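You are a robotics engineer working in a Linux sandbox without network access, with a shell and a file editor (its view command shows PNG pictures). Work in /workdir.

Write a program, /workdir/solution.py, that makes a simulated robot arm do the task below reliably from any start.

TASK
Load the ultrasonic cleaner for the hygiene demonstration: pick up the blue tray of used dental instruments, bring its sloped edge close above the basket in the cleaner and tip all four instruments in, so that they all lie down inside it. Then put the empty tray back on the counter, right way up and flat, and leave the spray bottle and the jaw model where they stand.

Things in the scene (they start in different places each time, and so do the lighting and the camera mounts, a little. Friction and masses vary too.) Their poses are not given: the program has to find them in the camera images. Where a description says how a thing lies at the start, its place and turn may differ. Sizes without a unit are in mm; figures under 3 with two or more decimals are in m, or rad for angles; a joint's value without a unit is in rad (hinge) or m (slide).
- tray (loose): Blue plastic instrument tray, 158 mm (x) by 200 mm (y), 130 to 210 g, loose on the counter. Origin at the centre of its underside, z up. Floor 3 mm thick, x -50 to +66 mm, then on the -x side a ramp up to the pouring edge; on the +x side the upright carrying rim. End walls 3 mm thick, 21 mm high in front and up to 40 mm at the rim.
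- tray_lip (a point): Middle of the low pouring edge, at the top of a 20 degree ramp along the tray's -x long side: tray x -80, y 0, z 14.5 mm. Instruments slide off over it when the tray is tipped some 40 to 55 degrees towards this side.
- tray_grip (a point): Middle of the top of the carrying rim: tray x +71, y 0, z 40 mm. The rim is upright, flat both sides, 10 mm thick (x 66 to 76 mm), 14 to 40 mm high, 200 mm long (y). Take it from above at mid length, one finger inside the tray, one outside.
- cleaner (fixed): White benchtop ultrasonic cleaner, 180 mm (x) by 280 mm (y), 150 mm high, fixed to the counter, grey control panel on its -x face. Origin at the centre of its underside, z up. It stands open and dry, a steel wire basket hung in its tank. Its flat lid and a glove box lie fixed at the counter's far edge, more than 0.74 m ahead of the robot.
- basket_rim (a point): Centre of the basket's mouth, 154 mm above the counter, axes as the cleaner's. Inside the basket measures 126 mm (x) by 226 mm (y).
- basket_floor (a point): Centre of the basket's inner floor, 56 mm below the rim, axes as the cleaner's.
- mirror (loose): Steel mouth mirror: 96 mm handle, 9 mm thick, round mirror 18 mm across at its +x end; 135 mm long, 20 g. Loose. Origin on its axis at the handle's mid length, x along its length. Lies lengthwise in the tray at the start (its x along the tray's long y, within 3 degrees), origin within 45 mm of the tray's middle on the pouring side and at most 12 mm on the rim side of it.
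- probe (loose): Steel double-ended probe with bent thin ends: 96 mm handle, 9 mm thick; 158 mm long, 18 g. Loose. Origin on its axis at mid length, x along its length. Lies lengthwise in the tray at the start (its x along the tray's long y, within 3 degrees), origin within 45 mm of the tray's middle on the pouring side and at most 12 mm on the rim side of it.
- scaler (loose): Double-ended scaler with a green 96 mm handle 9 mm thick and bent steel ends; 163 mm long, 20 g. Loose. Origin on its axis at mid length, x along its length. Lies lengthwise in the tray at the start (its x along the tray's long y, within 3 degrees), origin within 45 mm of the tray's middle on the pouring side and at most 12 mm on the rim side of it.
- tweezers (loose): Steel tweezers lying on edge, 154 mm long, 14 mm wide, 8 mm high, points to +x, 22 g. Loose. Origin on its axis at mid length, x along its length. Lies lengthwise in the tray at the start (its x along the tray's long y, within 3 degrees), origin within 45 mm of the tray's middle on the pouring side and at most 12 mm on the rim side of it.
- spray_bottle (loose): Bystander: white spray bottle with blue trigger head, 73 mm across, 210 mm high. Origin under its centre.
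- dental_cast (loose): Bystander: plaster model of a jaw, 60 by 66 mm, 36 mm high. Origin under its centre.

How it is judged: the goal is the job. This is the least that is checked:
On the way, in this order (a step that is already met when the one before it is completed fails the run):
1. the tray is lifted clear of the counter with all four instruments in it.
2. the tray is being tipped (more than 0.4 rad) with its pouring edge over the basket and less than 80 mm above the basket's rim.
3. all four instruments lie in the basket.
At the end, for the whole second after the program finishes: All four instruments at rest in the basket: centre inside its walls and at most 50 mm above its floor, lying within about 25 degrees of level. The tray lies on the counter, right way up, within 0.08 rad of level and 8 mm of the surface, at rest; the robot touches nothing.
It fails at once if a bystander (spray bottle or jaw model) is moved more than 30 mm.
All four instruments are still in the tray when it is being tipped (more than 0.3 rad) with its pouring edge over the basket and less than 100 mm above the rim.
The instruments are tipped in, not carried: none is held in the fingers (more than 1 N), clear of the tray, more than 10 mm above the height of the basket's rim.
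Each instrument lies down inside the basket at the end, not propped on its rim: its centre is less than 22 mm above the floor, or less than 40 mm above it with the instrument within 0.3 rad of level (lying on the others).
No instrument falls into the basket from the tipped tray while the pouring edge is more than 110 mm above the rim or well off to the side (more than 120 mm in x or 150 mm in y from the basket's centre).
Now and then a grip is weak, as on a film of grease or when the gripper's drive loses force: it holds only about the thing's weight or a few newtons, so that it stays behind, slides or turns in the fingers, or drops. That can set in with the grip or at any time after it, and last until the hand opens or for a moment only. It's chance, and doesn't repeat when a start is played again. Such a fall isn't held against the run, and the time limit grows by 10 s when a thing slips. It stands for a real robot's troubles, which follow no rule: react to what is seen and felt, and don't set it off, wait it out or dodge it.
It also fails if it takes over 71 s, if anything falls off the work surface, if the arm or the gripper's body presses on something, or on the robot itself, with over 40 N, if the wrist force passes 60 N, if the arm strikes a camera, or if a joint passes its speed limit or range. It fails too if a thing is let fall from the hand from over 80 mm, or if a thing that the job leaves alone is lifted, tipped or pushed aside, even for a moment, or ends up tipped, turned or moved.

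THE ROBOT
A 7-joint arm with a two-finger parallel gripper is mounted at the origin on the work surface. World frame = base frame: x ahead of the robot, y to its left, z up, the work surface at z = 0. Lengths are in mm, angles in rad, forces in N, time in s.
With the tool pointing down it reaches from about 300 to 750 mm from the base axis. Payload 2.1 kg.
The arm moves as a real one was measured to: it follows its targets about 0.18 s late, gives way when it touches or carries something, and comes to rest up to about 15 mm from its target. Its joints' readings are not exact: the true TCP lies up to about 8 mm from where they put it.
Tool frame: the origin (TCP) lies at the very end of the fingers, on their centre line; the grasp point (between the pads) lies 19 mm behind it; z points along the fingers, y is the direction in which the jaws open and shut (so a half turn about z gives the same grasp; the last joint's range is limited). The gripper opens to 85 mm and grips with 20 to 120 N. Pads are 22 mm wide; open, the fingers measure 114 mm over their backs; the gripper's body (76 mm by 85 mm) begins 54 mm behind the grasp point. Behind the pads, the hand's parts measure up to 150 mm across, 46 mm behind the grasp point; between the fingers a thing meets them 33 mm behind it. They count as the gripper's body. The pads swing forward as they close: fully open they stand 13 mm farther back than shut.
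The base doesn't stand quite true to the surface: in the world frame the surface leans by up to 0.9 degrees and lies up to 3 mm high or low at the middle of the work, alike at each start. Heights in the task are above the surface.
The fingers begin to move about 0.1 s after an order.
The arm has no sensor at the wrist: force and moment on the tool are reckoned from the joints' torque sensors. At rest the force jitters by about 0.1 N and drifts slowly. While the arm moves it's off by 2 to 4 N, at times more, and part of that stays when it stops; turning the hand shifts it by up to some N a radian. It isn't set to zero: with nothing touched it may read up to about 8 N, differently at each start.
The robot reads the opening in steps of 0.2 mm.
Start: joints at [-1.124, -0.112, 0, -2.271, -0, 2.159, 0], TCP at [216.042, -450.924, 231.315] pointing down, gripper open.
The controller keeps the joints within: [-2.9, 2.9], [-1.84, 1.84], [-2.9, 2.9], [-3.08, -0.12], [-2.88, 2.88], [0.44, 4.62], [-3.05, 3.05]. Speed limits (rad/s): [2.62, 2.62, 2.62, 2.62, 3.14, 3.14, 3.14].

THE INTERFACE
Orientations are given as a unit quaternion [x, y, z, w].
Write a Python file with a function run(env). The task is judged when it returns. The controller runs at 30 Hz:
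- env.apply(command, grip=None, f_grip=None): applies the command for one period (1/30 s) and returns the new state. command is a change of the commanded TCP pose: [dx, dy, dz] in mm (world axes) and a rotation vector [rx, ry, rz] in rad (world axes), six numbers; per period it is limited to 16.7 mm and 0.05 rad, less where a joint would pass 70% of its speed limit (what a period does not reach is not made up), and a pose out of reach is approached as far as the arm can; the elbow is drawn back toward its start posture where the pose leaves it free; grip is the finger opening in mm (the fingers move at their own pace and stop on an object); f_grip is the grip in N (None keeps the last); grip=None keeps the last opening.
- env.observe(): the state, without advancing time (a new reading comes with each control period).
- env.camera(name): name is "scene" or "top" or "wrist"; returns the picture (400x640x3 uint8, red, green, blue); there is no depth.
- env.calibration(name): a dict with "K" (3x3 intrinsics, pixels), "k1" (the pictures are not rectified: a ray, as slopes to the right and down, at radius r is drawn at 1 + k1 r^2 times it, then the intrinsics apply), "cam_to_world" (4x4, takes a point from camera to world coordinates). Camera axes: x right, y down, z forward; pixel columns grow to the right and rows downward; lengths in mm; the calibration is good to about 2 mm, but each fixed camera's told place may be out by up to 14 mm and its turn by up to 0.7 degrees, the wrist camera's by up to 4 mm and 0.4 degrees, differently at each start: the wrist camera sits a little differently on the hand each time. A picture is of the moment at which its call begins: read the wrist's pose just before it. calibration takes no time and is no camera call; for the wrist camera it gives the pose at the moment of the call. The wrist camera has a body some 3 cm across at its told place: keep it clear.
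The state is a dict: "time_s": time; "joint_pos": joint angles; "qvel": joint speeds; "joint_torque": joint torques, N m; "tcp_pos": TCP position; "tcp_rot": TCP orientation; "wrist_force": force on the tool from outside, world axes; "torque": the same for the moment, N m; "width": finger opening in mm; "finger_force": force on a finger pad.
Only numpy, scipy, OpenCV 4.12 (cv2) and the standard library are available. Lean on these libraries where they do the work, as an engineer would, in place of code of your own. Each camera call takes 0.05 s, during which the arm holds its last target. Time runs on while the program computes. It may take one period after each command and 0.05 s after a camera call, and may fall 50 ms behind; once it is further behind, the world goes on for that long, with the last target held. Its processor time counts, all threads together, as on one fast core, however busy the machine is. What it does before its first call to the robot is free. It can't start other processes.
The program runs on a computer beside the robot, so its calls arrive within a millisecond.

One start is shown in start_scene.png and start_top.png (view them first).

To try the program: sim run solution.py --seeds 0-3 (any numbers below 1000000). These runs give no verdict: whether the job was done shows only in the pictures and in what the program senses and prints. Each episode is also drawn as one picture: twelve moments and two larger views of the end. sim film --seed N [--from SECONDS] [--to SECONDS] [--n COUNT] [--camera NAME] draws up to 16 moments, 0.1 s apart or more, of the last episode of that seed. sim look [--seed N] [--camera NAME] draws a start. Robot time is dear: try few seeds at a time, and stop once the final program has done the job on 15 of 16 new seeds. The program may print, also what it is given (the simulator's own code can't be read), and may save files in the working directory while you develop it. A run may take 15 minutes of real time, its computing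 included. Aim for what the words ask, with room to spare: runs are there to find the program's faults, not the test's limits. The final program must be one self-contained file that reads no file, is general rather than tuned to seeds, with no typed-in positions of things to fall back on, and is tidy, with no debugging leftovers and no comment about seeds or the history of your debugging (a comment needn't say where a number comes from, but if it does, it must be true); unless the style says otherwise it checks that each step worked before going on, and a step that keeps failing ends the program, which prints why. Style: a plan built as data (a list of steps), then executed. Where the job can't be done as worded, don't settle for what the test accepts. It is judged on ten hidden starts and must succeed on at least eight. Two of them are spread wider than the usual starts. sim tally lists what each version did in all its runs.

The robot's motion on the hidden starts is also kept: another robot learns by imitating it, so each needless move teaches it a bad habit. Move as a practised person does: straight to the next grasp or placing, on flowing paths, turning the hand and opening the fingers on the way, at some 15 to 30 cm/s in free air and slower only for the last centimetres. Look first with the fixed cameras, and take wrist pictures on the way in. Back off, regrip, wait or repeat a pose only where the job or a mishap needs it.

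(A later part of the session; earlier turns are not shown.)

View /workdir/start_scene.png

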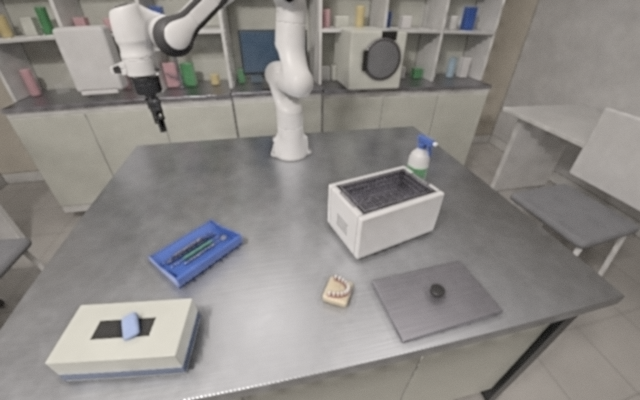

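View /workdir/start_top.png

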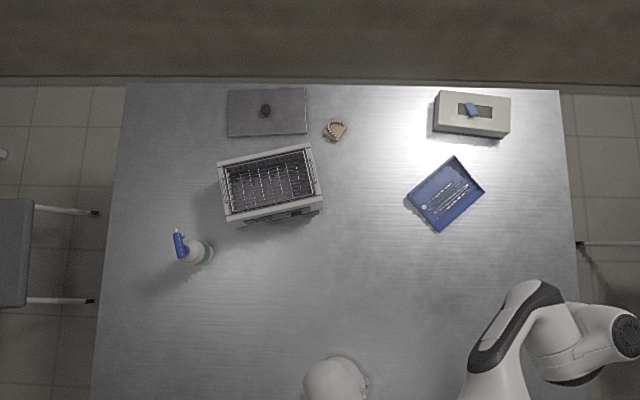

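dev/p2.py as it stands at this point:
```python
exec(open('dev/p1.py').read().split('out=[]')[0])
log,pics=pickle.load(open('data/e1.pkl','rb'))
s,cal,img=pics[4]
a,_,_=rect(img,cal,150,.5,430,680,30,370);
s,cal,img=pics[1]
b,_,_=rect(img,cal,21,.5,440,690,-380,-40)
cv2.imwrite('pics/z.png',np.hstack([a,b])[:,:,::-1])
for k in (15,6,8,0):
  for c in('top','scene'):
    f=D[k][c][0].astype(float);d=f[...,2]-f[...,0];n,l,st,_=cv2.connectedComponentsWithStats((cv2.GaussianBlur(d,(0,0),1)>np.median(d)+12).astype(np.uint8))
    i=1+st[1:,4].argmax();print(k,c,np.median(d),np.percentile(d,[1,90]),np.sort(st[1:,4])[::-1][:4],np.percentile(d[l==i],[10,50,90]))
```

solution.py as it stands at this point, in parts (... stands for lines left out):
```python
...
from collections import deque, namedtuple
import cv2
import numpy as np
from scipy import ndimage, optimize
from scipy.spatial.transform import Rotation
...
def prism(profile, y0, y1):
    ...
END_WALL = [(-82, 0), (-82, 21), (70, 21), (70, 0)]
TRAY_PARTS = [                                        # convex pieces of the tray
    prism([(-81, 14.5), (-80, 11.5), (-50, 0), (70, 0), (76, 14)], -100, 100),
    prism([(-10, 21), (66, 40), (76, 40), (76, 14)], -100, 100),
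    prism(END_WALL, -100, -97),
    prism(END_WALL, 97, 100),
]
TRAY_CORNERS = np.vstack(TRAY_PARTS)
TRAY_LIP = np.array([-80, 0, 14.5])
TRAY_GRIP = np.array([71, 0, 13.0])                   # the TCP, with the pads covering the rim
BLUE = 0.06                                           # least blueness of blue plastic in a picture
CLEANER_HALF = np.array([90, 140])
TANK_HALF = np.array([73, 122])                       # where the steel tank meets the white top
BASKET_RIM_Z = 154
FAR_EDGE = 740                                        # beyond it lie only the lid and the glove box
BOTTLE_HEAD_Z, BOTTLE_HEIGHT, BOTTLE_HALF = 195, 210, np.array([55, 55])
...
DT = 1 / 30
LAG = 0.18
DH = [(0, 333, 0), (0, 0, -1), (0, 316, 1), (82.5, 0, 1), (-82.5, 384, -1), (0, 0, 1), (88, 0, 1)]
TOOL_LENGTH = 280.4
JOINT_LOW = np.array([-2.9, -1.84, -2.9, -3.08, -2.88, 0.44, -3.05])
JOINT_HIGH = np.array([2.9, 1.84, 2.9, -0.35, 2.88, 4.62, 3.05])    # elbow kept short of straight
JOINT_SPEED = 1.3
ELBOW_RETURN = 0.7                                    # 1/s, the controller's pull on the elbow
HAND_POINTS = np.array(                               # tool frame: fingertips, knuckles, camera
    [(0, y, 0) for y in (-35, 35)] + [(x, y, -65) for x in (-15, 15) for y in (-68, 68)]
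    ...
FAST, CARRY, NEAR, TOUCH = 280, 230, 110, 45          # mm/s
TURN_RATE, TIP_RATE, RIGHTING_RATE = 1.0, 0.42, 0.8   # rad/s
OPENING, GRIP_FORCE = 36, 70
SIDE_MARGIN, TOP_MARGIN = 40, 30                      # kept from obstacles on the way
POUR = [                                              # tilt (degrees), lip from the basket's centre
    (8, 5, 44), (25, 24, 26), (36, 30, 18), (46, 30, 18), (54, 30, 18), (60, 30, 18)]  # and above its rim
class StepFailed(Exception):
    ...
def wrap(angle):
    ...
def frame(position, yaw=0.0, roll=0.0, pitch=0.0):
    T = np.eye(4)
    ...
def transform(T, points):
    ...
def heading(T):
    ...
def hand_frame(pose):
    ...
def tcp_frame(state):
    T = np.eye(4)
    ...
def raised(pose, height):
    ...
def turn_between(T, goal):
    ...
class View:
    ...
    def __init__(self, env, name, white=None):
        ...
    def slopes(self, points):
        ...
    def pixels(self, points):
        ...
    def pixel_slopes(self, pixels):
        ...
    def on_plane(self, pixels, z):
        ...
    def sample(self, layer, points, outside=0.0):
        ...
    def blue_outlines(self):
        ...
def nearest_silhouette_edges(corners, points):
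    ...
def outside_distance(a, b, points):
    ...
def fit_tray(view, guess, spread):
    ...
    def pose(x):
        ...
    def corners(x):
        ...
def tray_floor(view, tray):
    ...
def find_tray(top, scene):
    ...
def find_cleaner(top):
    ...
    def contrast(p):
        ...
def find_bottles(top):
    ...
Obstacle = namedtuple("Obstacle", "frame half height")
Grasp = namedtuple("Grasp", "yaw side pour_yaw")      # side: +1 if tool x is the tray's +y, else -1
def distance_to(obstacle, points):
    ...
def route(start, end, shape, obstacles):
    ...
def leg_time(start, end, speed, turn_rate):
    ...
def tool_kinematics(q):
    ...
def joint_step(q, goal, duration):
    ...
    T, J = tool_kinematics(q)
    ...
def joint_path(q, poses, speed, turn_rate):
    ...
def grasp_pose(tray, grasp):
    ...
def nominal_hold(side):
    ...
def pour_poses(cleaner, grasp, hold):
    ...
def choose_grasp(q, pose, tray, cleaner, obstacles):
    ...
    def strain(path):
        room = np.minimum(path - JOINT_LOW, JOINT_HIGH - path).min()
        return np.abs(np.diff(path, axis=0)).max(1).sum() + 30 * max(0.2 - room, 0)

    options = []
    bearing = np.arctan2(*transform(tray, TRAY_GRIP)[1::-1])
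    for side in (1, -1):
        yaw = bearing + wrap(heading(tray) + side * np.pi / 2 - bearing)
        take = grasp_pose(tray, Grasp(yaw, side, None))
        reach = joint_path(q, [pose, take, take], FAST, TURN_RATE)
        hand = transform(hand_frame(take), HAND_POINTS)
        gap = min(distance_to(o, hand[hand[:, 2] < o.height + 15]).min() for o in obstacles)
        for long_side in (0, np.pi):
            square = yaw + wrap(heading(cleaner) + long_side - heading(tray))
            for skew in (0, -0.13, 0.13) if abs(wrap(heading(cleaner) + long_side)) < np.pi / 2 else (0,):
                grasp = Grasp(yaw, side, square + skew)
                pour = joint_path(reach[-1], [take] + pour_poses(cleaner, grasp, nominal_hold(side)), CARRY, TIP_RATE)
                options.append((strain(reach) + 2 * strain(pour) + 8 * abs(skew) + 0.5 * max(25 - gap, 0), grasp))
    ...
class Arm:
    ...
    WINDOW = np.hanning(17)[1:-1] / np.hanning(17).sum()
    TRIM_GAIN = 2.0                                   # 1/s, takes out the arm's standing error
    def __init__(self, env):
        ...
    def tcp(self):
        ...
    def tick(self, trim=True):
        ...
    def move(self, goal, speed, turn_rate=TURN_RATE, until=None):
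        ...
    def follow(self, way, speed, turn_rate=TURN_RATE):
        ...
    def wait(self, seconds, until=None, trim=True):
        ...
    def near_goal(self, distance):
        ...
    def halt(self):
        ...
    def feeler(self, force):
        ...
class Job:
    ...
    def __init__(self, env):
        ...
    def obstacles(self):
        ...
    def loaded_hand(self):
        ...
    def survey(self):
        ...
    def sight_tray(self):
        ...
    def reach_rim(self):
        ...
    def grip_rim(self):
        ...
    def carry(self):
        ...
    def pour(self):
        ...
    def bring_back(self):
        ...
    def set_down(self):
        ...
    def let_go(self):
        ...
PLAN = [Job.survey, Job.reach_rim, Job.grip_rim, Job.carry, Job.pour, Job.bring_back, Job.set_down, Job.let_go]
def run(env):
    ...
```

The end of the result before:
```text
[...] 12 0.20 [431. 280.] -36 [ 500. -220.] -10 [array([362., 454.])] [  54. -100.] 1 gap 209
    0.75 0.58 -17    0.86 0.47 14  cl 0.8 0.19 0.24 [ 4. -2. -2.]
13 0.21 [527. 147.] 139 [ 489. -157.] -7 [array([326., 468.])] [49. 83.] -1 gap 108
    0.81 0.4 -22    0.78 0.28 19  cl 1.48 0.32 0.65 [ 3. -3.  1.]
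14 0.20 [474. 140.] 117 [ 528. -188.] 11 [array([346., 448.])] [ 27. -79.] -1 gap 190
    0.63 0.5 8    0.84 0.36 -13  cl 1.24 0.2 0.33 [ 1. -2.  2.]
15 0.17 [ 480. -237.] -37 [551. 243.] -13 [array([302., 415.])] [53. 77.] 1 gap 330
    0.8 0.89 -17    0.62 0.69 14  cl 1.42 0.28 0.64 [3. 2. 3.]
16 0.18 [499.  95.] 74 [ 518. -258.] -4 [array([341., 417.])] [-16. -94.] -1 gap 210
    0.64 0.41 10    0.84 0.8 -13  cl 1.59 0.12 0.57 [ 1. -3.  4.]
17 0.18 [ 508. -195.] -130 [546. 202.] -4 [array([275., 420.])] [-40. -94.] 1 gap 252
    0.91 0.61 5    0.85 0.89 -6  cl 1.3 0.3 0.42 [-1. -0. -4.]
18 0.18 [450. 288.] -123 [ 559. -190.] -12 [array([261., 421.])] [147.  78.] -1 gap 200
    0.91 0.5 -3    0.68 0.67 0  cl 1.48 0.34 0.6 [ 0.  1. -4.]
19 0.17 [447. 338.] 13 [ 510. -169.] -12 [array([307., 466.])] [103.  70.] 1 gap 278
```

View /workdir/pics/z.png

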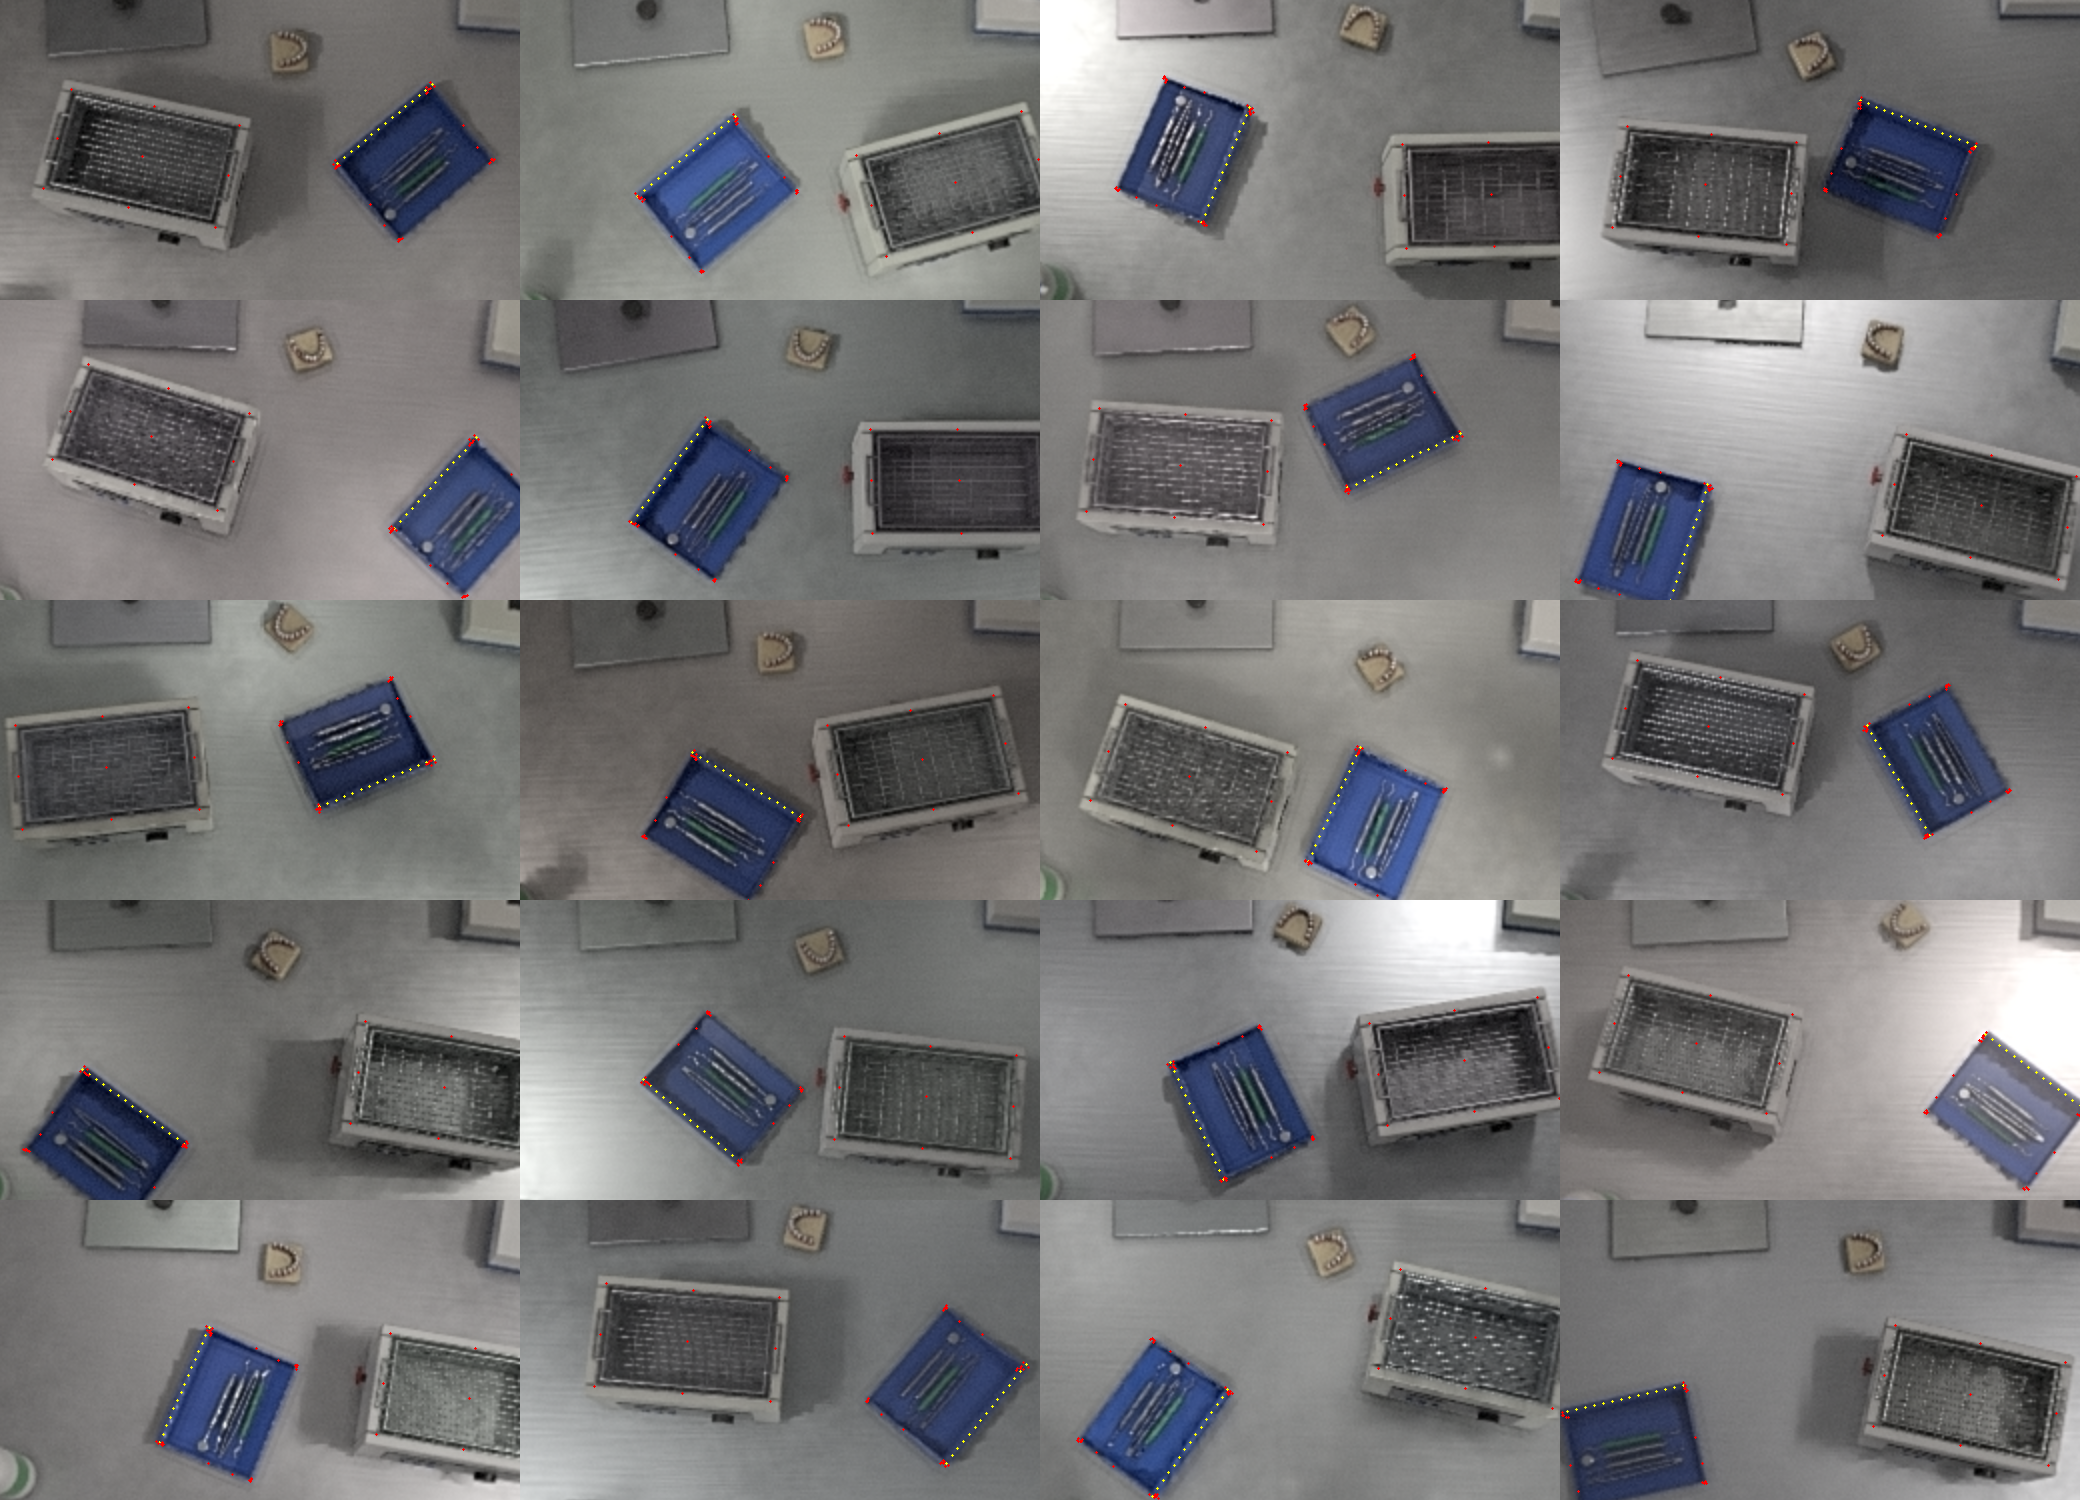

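```bash
cd /workdir; python3 - <<'E'
s=open('solution.py').read()
s=''.join(l for l in s.splitlines(True) if not l.strip().startswith('print('))
s=s.replace("options.append((strain(reach) + 2 * strain(pour) + 8 * abs(skew) + 0.5 * max(25 - gap, 0), grasp))","""turning = abs(yaw - pose[3]) + 2 * abs(grasp.pour_yaw - yaw)
                cost = strain(reach) + 2 * strain(pour) + 0.5 * turning + 8 * abs(skew) + 0.5 * max(25 - gap, 0)
                options.append((cost, grasp))""")
open('solution.py','w').write(s)
E
cat > dev/h.py <<'E'
import sys,time,pickle,numpy as np,traceback
sys.path.insert(0,'/workdir');sys.dont_write_bytecode=True
import importlib,solution as S
importlib.reload(S)
np.set_printoptions(precision=2,suppress=True,linewidth=170)
class W:
    def __init__(s,e):s.e=e;s.log=[];s.pics=[];s.fits=[]
    def observe(s):return s.e.observe()
    def calibration(s,n):return s.e.calibration(n)
    def camera(s,n):
        st=s.e.observe();c=s.e.calibration(n);i=s.e.camera(n);s.pics.append((n,st,c,i));return i
    def apply(s,c,g=None,f=None):
        st=s.e.apply(c,g,f);s.log.append((c,g,st));return st
def run(env):
    w=W(env);J=[];oi=S.Job.__init__;of=S.fit_tray
    def init(self,e):oi(self,e);J.append(self)
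    def ft(v,g,sp,*a,**k):
        r=of(v,g,sp,*a,**k);w.fits.append((len(w.pics)-1,g,r[0],r[1]));return r
    S.Job.__init__=init;S.fit_tray=ft
    try:S.run(w)
    except Exception:traceback.print_exc(file=sys.stdout)
    S.Job.__init__=oi;S.fit_tray=of
    j=J[0];n='/workdir/data/run_%d.pkl'%time.time_ns()
    pickle.dump(dict(log=w.log,pics=w.pics,fits=w.fits,job={k:(tuple(v) if isinstance(v,tuple) else v) for k,v in vars(j).items() if k not in('env','arm')}),open(n,'wb'))
E
cat > dev/show.py <<'E'
import sys;sys.path.insert(0,'/workdir')
import pickle,glob,numpy as np,cv2,solution as S
np.set_printoptions(precision=2,suppress=True,linewidth=190)
def load(i):return pickle.load(open(sorted(glob.glob('data/run_*.pkl'))[i],'rb'))
class E:
    def __init__(s,p):s.p=p
    def calibration(s,n):return s.p[2]
    def camera(s,n):return s.p[3]
def view(p):return S.View(E(p),p[0])
def grid(ims,n):
    ims=list(ims)+[ims[0]*0]*(-len(ims)%n);return np.vstack([np.hstack(ims[i:i+n]) for i in range(0,len(ims),n)])
if __name__=='__main__':
  r=load(int(sys.argv[1]));ims=[]
  for k,p in enumerate(r['pics']):
    if p[0]!='wrist' and k<2:continue
    im=p[3][:,:,::-1].copy();v=view(p)
    for f in r['fits']:
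        if f[0]==k:
            d=np.linalg.inv(f[1])@f[2];print(k,round(p[1]['time_s'],2),'fit %.2f'%f[3],d[:3,3],S.Rotation.from_matrix(d[:3,:3]).as_rotvec()*57.3,'z',f[2][2,3].round(1))
            for q in v.pixels(S.transform(f[2],S.TRAY_CORNERS)):cv2.circle(im,tuple(np.round(q).astype(int)),2,(0,0,255),-1)
    ims.append(cv2.putText(im,'%d t=%.1f'%(k,p[1]['time_s']),(5,20),0,.7,(0,255,255),2))
  cv2.imwrite('pics/z.png',grid(ims,3))
  if len(sys.argv)>2:
    a,b=(float(sys.argv[3]),float(sys.argv[4])) if len(sys.argv)>3 else (0,99)
    for c,g,s in r['log'][::int(sys.argv[2])]:
      if a<=s['time_s']<=b:print('%.2f'%s['time_s'],s['tcp_pos'].round(0),'v%d'%(np.linalg.norm(c[:3])*30),s['joint_pos'],s['wrist_force'].round(1),'w%.1f f%.0f'%(s['width'],s['finger_force']))
E
sim run dev/h.py --seeds 0; python3 dev/show.py -1 6
```

View /workdir/pics/z.png

```text
seed 0: ran (17.79 s, 0.11 s of it while the program computed)
  peaks (forces smoothed over 0.04 s; joint_speed as a share of its limit): {'wrist_N': 3.84, 'joint_speed': 0.45}
seed 0 drawn, picture: /workdir/pics/film_22_0.png
1 run
2 2.38 fit 0.80 [-5.16 -6.98  4.95] [-0.34  0.21  1.87] z 5.2
3 2.69 fit 0.75 [ 0.95 -0.05 -0.22] [-0.15  0.24  0.07] z 5.0
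0.24 [ 216. -451.  232.] v1 [-1.12 -0.11 -0.   -2.27  0.    2.16  0.  ] [ 2.6  3.  -5. ] w85.4 f0
0.44 [ 216. -451.  232.] v122 [-1.12 -0.11  0.   -2.27 -0.    2.16 -0.  ] [ 2.1  2.5 -5.1] w68.6 f0
0.64 [ 227. -445.  232.] v276 [-1.12 -0.11  0.02 -2.27 -0.    2.16  0.01] [ 0.3  1.2 -4.8] w38.7 f0
0.84 [ 265. -419.  227.] v286 [-1.07 -0.11  0.07 -2.28 -0.    2.16  0.08] [ 0.4  2.1 -4.5] w36.0 f0
1.04 [ 313. -383.  220.] v277 [-1.01 -0.11  0.13 -2.3   0.    2.18  0.17] [ 0.7  3.3 -5. ] w36.0 f0
1.24 [ 357. -349.  212.] v276 [-0.95 -0.09  0.17 -2.3   0.01  2.21  0.26] [ 0.9  2.3 -5.2] w36.0 f0
1.44 [ 396. -315.  200.] v283 [-0.89 -0.06  0.21 -2.3   0.01  2.25  0.35] [ 1.   3.5 -5.3] w36.0 f0
1.64 [ 440. -283.  192.] v286 [-0.82 -0.    0.25 -2.25  0.01  2.26  0.43] [ 2.1  2.8 -5.4] w36.0 f0
1.84 [ 488. -252.  186.] v283 [-0.75  0.08  0.27 -2.17 -0.    2.26  0.51] [-0.3  2.8 -5.7] w36.0 f0
2.04 [ 537. -224.  179.] v277 [-0.67  0.18  0.28 -2.06 -0.04  2.26  0.59] [ 0.1  4.  -6.8] w36.0 f0
2.24 [ 582. -193.  170.] v167 [-0.59  0.29  0.28 -1.94 -0.08  2.23  0.66] [-0.9  3.4 -5.4] w36.0 f0
2.49 [ 619. -167.  150.] v146 [-0.51  0.4   0.27 -1.82 -0.11  2.21  0.72] [ 1.   3.4 -6.2] w36.0 f0
2.69 [ 622. -169.  126.] v139 [-0.48  0.46  0.24 -1.8  -0.12  2.22  0.72] [ 0.8  3.5 -4.5] w36.0 f0
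2.94 [ 624. -175.   96.] v134 [-0.47  0.51  0.21 -1.8  -0.13  2.27  0.72] [ 2.   4.1 -3.7] w36.0 f0
3.14 [ 627. -177.   73.] v90 [-0.45  0.55  0.19 -1.8  -0.14  2.32  0.72] [ 1.3  2.  -5.3] w36.0 f0
3.34 [ 628. -176.   51.] v77 [-0.43  0.59  0.17 -1.8  -0.14  2.37  0.72] [ 0.3  3.5 -4.4] w36.0 f0
3.54 [ 627. -175.   35.] v56 [-0.42  0.61  0.16 -1.81 -0.14  2.41  0.71] [-0.7  4.9 -4.3] w36.0 f0
3.74 [ 624. -175.   23.] v11 [-0.41  0.62  0.14 -1.82 -0.14  2.43  0.7 ] [-0.2  4.3 -6. ] w36.0 f0
3.94 [ 623. -176.   18.] v0 [-0.4   0.63  0.13 -1.83 -0.14  2.45  0.69] [-0.2  3.7 -5.2] w36.0 f0
4.14 [ 623. -177.   17.] v0 [-0.39  0.63  0.13 -1.83 -0.14  2.45  0.69] [-0.1  4.4 -5.2] w8.7 f71
4.34 [ 623. -177.   17.] v35 [-0.38  0.63  0.12 -1.83 -0.14  2.45  0.69] [-0.3  4.7 -2.8] w8.7 f71
4.54 [ 623. -177.   18.] v130 [-0.38  0.63  0.11 -1.83 -0.13  2.45  0.68] [-0.   4.5 -7.4] w8.7 f70
4.74 [ 626. -176.   28.] v192 [-0.38  0.61  0.11 -1.83 -0.11  2.44  0.67] [ -0.3   3.7 -11. ] w8.7 f70
4.94 [ 626. -173.   61.] v210 [-0.37  0.54  0.11 -1.84 -0.1   2.39  0.63] [ -0.2   3.4 -10.9] w8.7 f70
5.14 [ 617. -151.   96.] v209 [-0.36  0.45  0.13 -1.89 -0.09  2.34  0.55] [-0.1  0.6 -9.6] w8.7 f70
5.34 [ 599. -116.  118.] v196 [-0.34  0.35  0.16 -1.98 -0.08  2.33  0.44] [-1.4  3.4 -9.3] w8.7 f70
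5.54 [579. -84. 135.] v189 [-0.33  0.26  0.19 -2.06 -0.07  2.32  0.32] [-1.3  1.2 -9.8] w8.7 f70
5.74 [560. -56. 153.] v188 [-0.31  0.18  0.21 -2.13 -0.05  2.3   0.19] [-1.8  1.  -8.1] w8.7 f70
5.94 [543. -28. 173.] v181 [-0.28  0.09  0.23 -2.18 -0.03  2.27  0.06] [-2.5 -0.9 -9.7] w8.7 f70
6.14 [527.   2. 191.] v164 [-0.24  0.02  0.24 -2.23 -0.    2.24 -0.07] [-3.4 -0.2 -8.5] w8.7 f70
6.34 [511.  31. 201.] v160 [-0.19 -0.04  0.25 -2.27  0.03  2.23 -0.2 ] [-3.4 -0.  -8.2] w8.7 f70
6.54 [495.  60. 203.] v162 [-0.14 -0.07  0.25 -2.3   0.06  2.22 -0.32] [-4.8 -2.4 -8.1] w8.7 f70
6.74 [480.  88. 205.] v164 [-0.09 -0.1   0.25 -2.32  0.08  2.2  -0.44] [-5.8 -2.5 -8.3] w8.7 f70
6.94 [465. 117. 208.] v165 [-0.03 -0.12  0.25 -2.33  0.11  2.18 -0.56] [-5.2 -4.2 -7.4] w8.7 f70
7.14 [450. 147. 213.] v164 [ 0.03 -0.14  0.25 -2.33  0.12  2.15 -0.66] [-5.  -3.8 -7.2] w8.7 f70
7.34 [433. 175. 215.] v163 [ 0.09 -0.15  0.25 -2.33  0.13  2.12 -0.76] [-4.3 -7.2 -8.4] w8.7 f70
7.54 [415. 202. 216.] v92 [ 0.15 -0.15  0.26 -2.33  0.14  2.1  -0.86] [-3.  -5.4 -8.4] w8.7 f70
7.74 [400. 221. 222.] v41 [ 0.19 -0.15  0.26 -2.31  0.15  2.05 -0.92] [-3.2 -4.8 -9.5] w8.7 f70
7.94 [395. 225. 235.] v32 [ 0.2  -0.13  0.24 -2.25  0.17  1.96 -0.97] [-3.8 -6.4 -9. ] w8.7 f70
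8.19 [399. 225. 242.] v30 [ 0.2  -0.06  0.2  -2.15  0.2   1.84 -1.  ] [-4.2 -6.6 -7.3] w8.7 f70
8.39 [400. 227. 245.] v40 [ 0.21  0.01  0.18 -2.08  0.23  1.75 -1.02] [-5.7 -7.5 -6.6] w8.7 f70
8.64 [403. 230. 252.] v44 [ 0.21  0.09  0.16 -1.96  0.26  1.63 -1.04] [-4.9 -6.9 -6.8] w8.7 f70
8.84 [406. 231. 258.] v53 [ 0.21  0.15  0.14 -1.88  0.28  1.55 -1.04] [-4.6 -6.1 -7. ] w8.5 f71
9.09 [411. 231. 270.] v65 [ 0.19  0.23  0.13 -1.77  0.31  1.42 -1.05] [-6.  -7.2 -6.1] w8.5 f71
9.29 [419. 228. 277.] v59 [ 0.18  0.3   0.12 -1.67  0.33  1.33 -1.05] [-4.1 -6.7 -4.7] w8.5 f72
9.54 [428. 225. 287.] v64 [ 0.15  0.4   0.12 -1.54  0.36  1.21 -1.05] [-3.7 -7.3 -5.9] w8.5 f72
9.79 [437. 222. 295.] v62 [ 0.13  0.5   0.12 -1.41  0.39  1.09 -1.05] [-4.5 -7.7 -4.9] w8.5 f72
9.99 [446. 219. 300.] v32 [ 0.11  0.58  0.13 -1.29  0.41  1.   -1.03] [-4.9 -8.7 -3.8] w8.5 f72
10.19 [453. 219. 304.] v4 [ 0.1   0.66  0.15 -1.18  0.43  0.93 -0.99] [-3.2 -6.5 -3.6] w8.5 f72
10.39 [458. 218. 303.] v10 [ 0.08  0.7   0.16 -1.14  0.43  0.9  -0.97] [-3.5 -7.1 -4. ] w8.5 f72
10.64 [459. 220. 307.] v21 [ 0.07  0.7   0.18 -1.12  0.43  0.9  -0.96] [-2.7 -7.3 -4.1] w8.5 f72
10.84 [459. 221. 308.] v90 [ 0.07  0.7   0.18 -1.12  0.43  0.9  -0.95] [-2.8 -7.4 -3.4] w8.5 f72
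11.04 [461. 227. 302.] v129 [ 0.07  0.63  0.19 -1.22  0.41  1.   -0.95] [-1.6 -8.3 -4.6] w8.5 f72
11.24 [451. 236. 299.] v102 [ 0.09  0.46  0.2  -1.42  0.36  1.18 -0.97] [-3.  -7.9 -6.5] w8.5 f72
11.44 [428. 237. 300.] v171 [ 0.11  0.27  0.21 -1.65  0.32  1.35 -0.97] [-3.6 -4.1 -4.6] w8.5 f72
11.64 [418. 208. 287.] v190 [ 0.1   0.13  0.17 -1.85  0.31  1.48 -0.97] [-6.1 -3.1 -3.4] w8.5 f72
11.84 [430. 160. 269.] v161 [ 0.06  0.06  0.11 -1.96  0.31  1.59 -0.96] [-4.7 -5.6 -6.1] w8.5 f72
12.04 [447. 125. 258.] v146 [ 0.03  0.03  0.06 -2.03  0.33  1.69 -0.9 ] [-6.1 -4.1 -6.5] w8.5 f72
12.24 [464. 104. 255.] v171 [ 0.01  0.    0.03 -2.07  0.34  1.77 -0.8 ] [-6.7 -1.2 -4.8] w8.5 f72
12.44 [482.  80. 250.] v219 [-0.01 -0.02  0.01 -2.11  0.35  1.86 -0.68] [-5.6  0.6 -5.7] w8.5 f72
12.64 [499.  49. 235.] v231 [-0.04 -0.02 -0.01 -2.15  0.35  1.98 -0.56] [-5.8  1.  -5.4] w8.5 f72
12.84 [516.  17. 217.] v250 [-0.06 -0.   -0.03 -2.19  0.35  2.09 -0.43] [-5.2  1.  -5. ] w8.5 f72
13.04 [534. -16. 193.] v257 [-0.08  0.05 -0.05 -2.2   0.33  2.2  -0.28] [-3.5  1.9 -5.3] w8.5 f72
13.24 [548. -52. 162.] v254 [-0.1   0.12 -0.07 -2.19  0.28  2.3  -0.11] [-5.2  2.2 -7.1] w8.5 f72
13.44 [566. -87. 136.] v255 [-0.1   0.21 -0.1  -2.14  0.22  2.36  0.08] [-5.2  5.9 -6.5] w8.5 f72
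13.64 [ 588. -123.  113.] v223 [-0.1   0.33 -0.14 -2.04  0.18  2.38  0.27] [-2.2  2.1 -7.4] w8.5 f72
13.84 [ 611. -156.   88.] v152 [-0.1   0.45 -0.17 -1.92  0.15  2.38  0.43] [-0.9  3.7 -5.4] w8.5 f72
14.04 [ 621. -171.   57.] v99 [-0.11  0.55 -0.18 -1.84  0.14  2.38  0.51] [ 0.3  4.6 -6.2] w8.5 f72
14.24 [ 624. -174.   31.] v40 [-0.11  0.61 -0.17 -1.81  0.13  2.4   0.54] [-0.5  3.6 -6. ] w8.5 f72
14.44 [ 625. -175.   19.] v15 [-0.12  0.64 -0.16 -1.81  0.13  2.42  0.54] [ 0.3  2.8 -6.5] w8.5 f72
14.64 [ 627. -176.   18.] v10 [-0.13  0.64 -0.15 -1.81  0.12  2.44  0.54] [-0.5  2.7 -6.2] w8.5 f72
14.84 [ 627. -176.   18.] v13 [-0.15  0.64 -0.13 -1.81  0.11  2.44  0.54] [-1.3  3.6 -2.9] w8.5 f73
15.04 [ 628. -176.   18.] v13 [-0.16  0.64 -0.12 -1.81  0.11  2.44  0.54] [-1.4  3.5 -2.5] w8.5 f73
15.24 [ 628. -176.   18.] v13 [-0.17  0.64 -0.11 -1.81  0.1   2.44  0.54] [-1.6  3.4 -1.7] w8.5 f73
15.44 [ 628. -176.   17.] v0 [-0.18  0.64 -0.1  -1.81  0.1   2.44  0.54] [-0.7  2.4 -5.7] w26.8 f0
15.64 [ 627. -175.   16.] v48 [-0.18  0.64 -0.1  -1.81  0.09  2.45  0.55] [ 0.   2.1 -5.7] w36.0 f0
15.84 [ 628. -176.   18.] v161 [-0.19  0.63 -0.09 -1.81  0.08  2.45  0.55] [-1.   2.6 -7.1] w36.0 f0
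16.04 [ 631. -176.   38.] v229 [-0.19  0.6  -0.09 -1.82  0.07  2.43  0.56] [ 0.6  3.2 -8.2] w36.0 f0
16.24 [ 630. -175.   82.] v115 [-0.19  0.52 -0.09 -1.82  0.06  2.35  0.56] [ 0.6  3.8 -5.5] w36.0 f0
16.44 [ 626. -174.  122.] v12 [-0.2   0.45 -0.08 -1.82  0.05  2.28  0.57] [ 1.1  4.  -6.1] w36.0 f0
```

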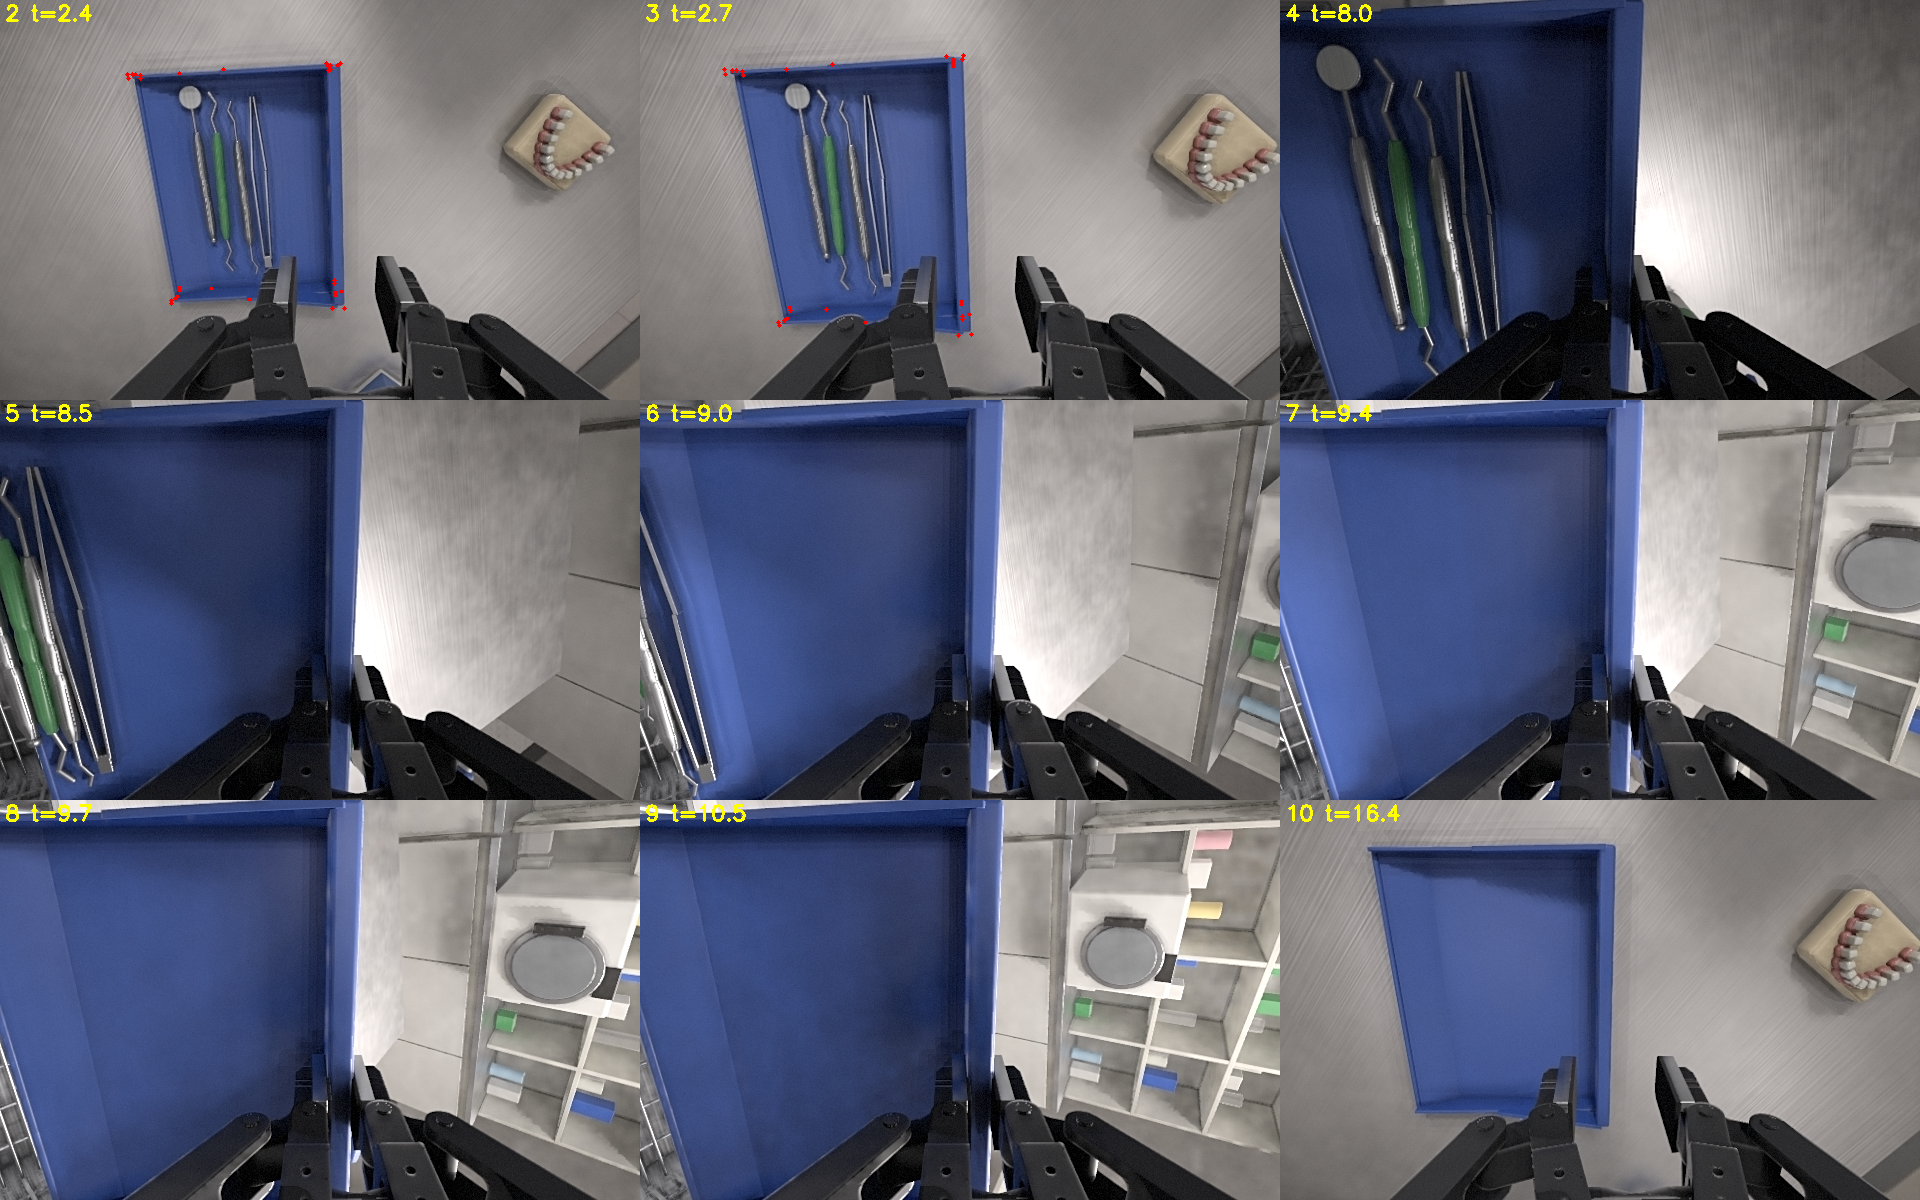

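View /workdir/pics/film_22_0.png

```bash
cd /workdir; sim film --seed 0 --from 7 --to 10.5 --n 12 --camera scene
```

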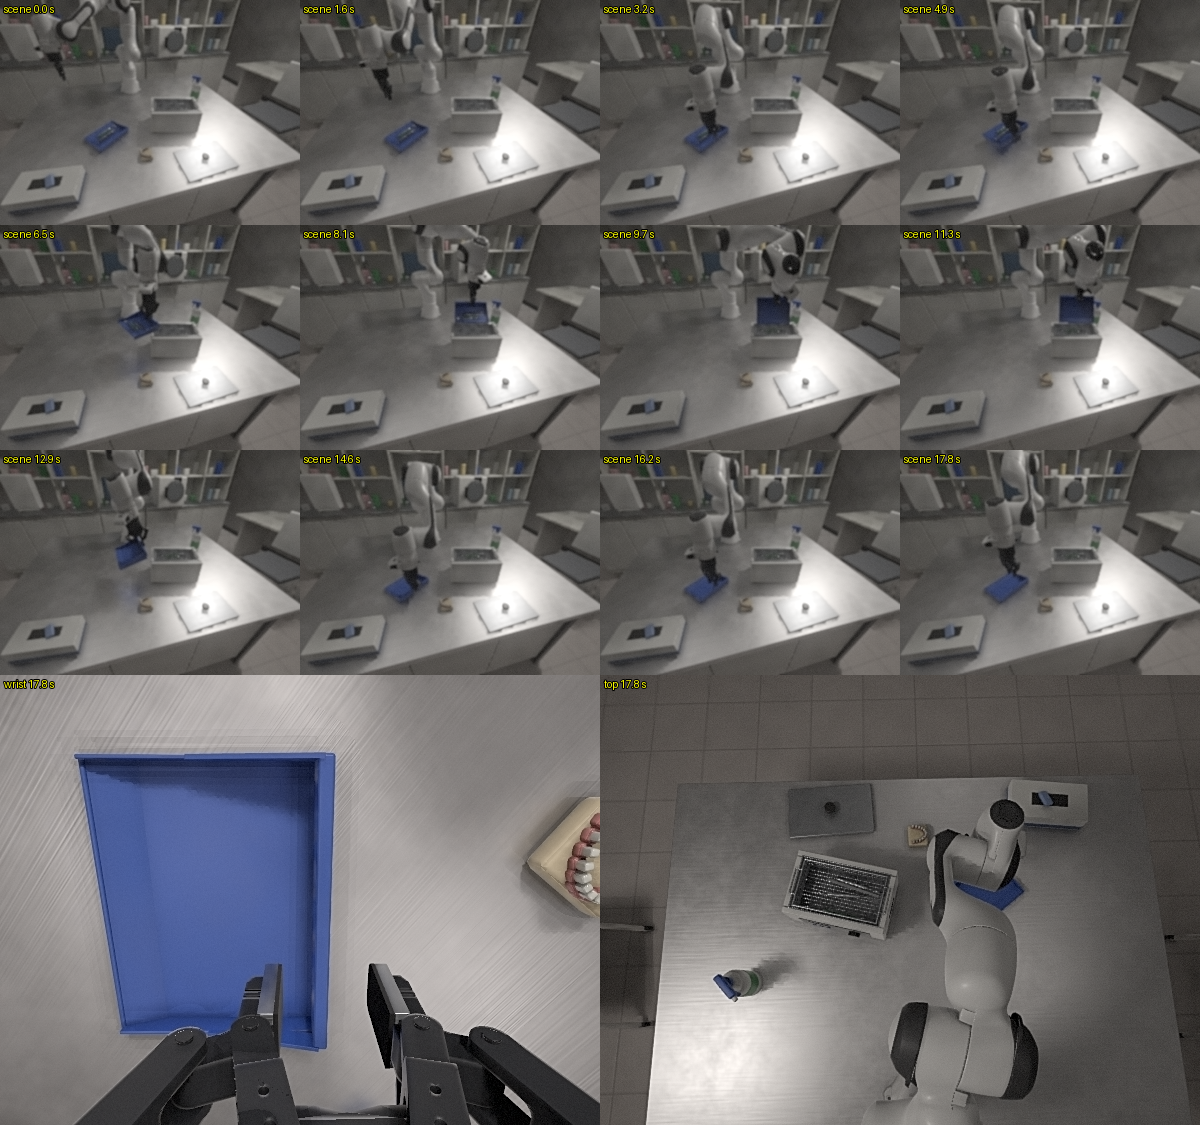

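```text
picture: /workdir/pics/part_0_0.png
```

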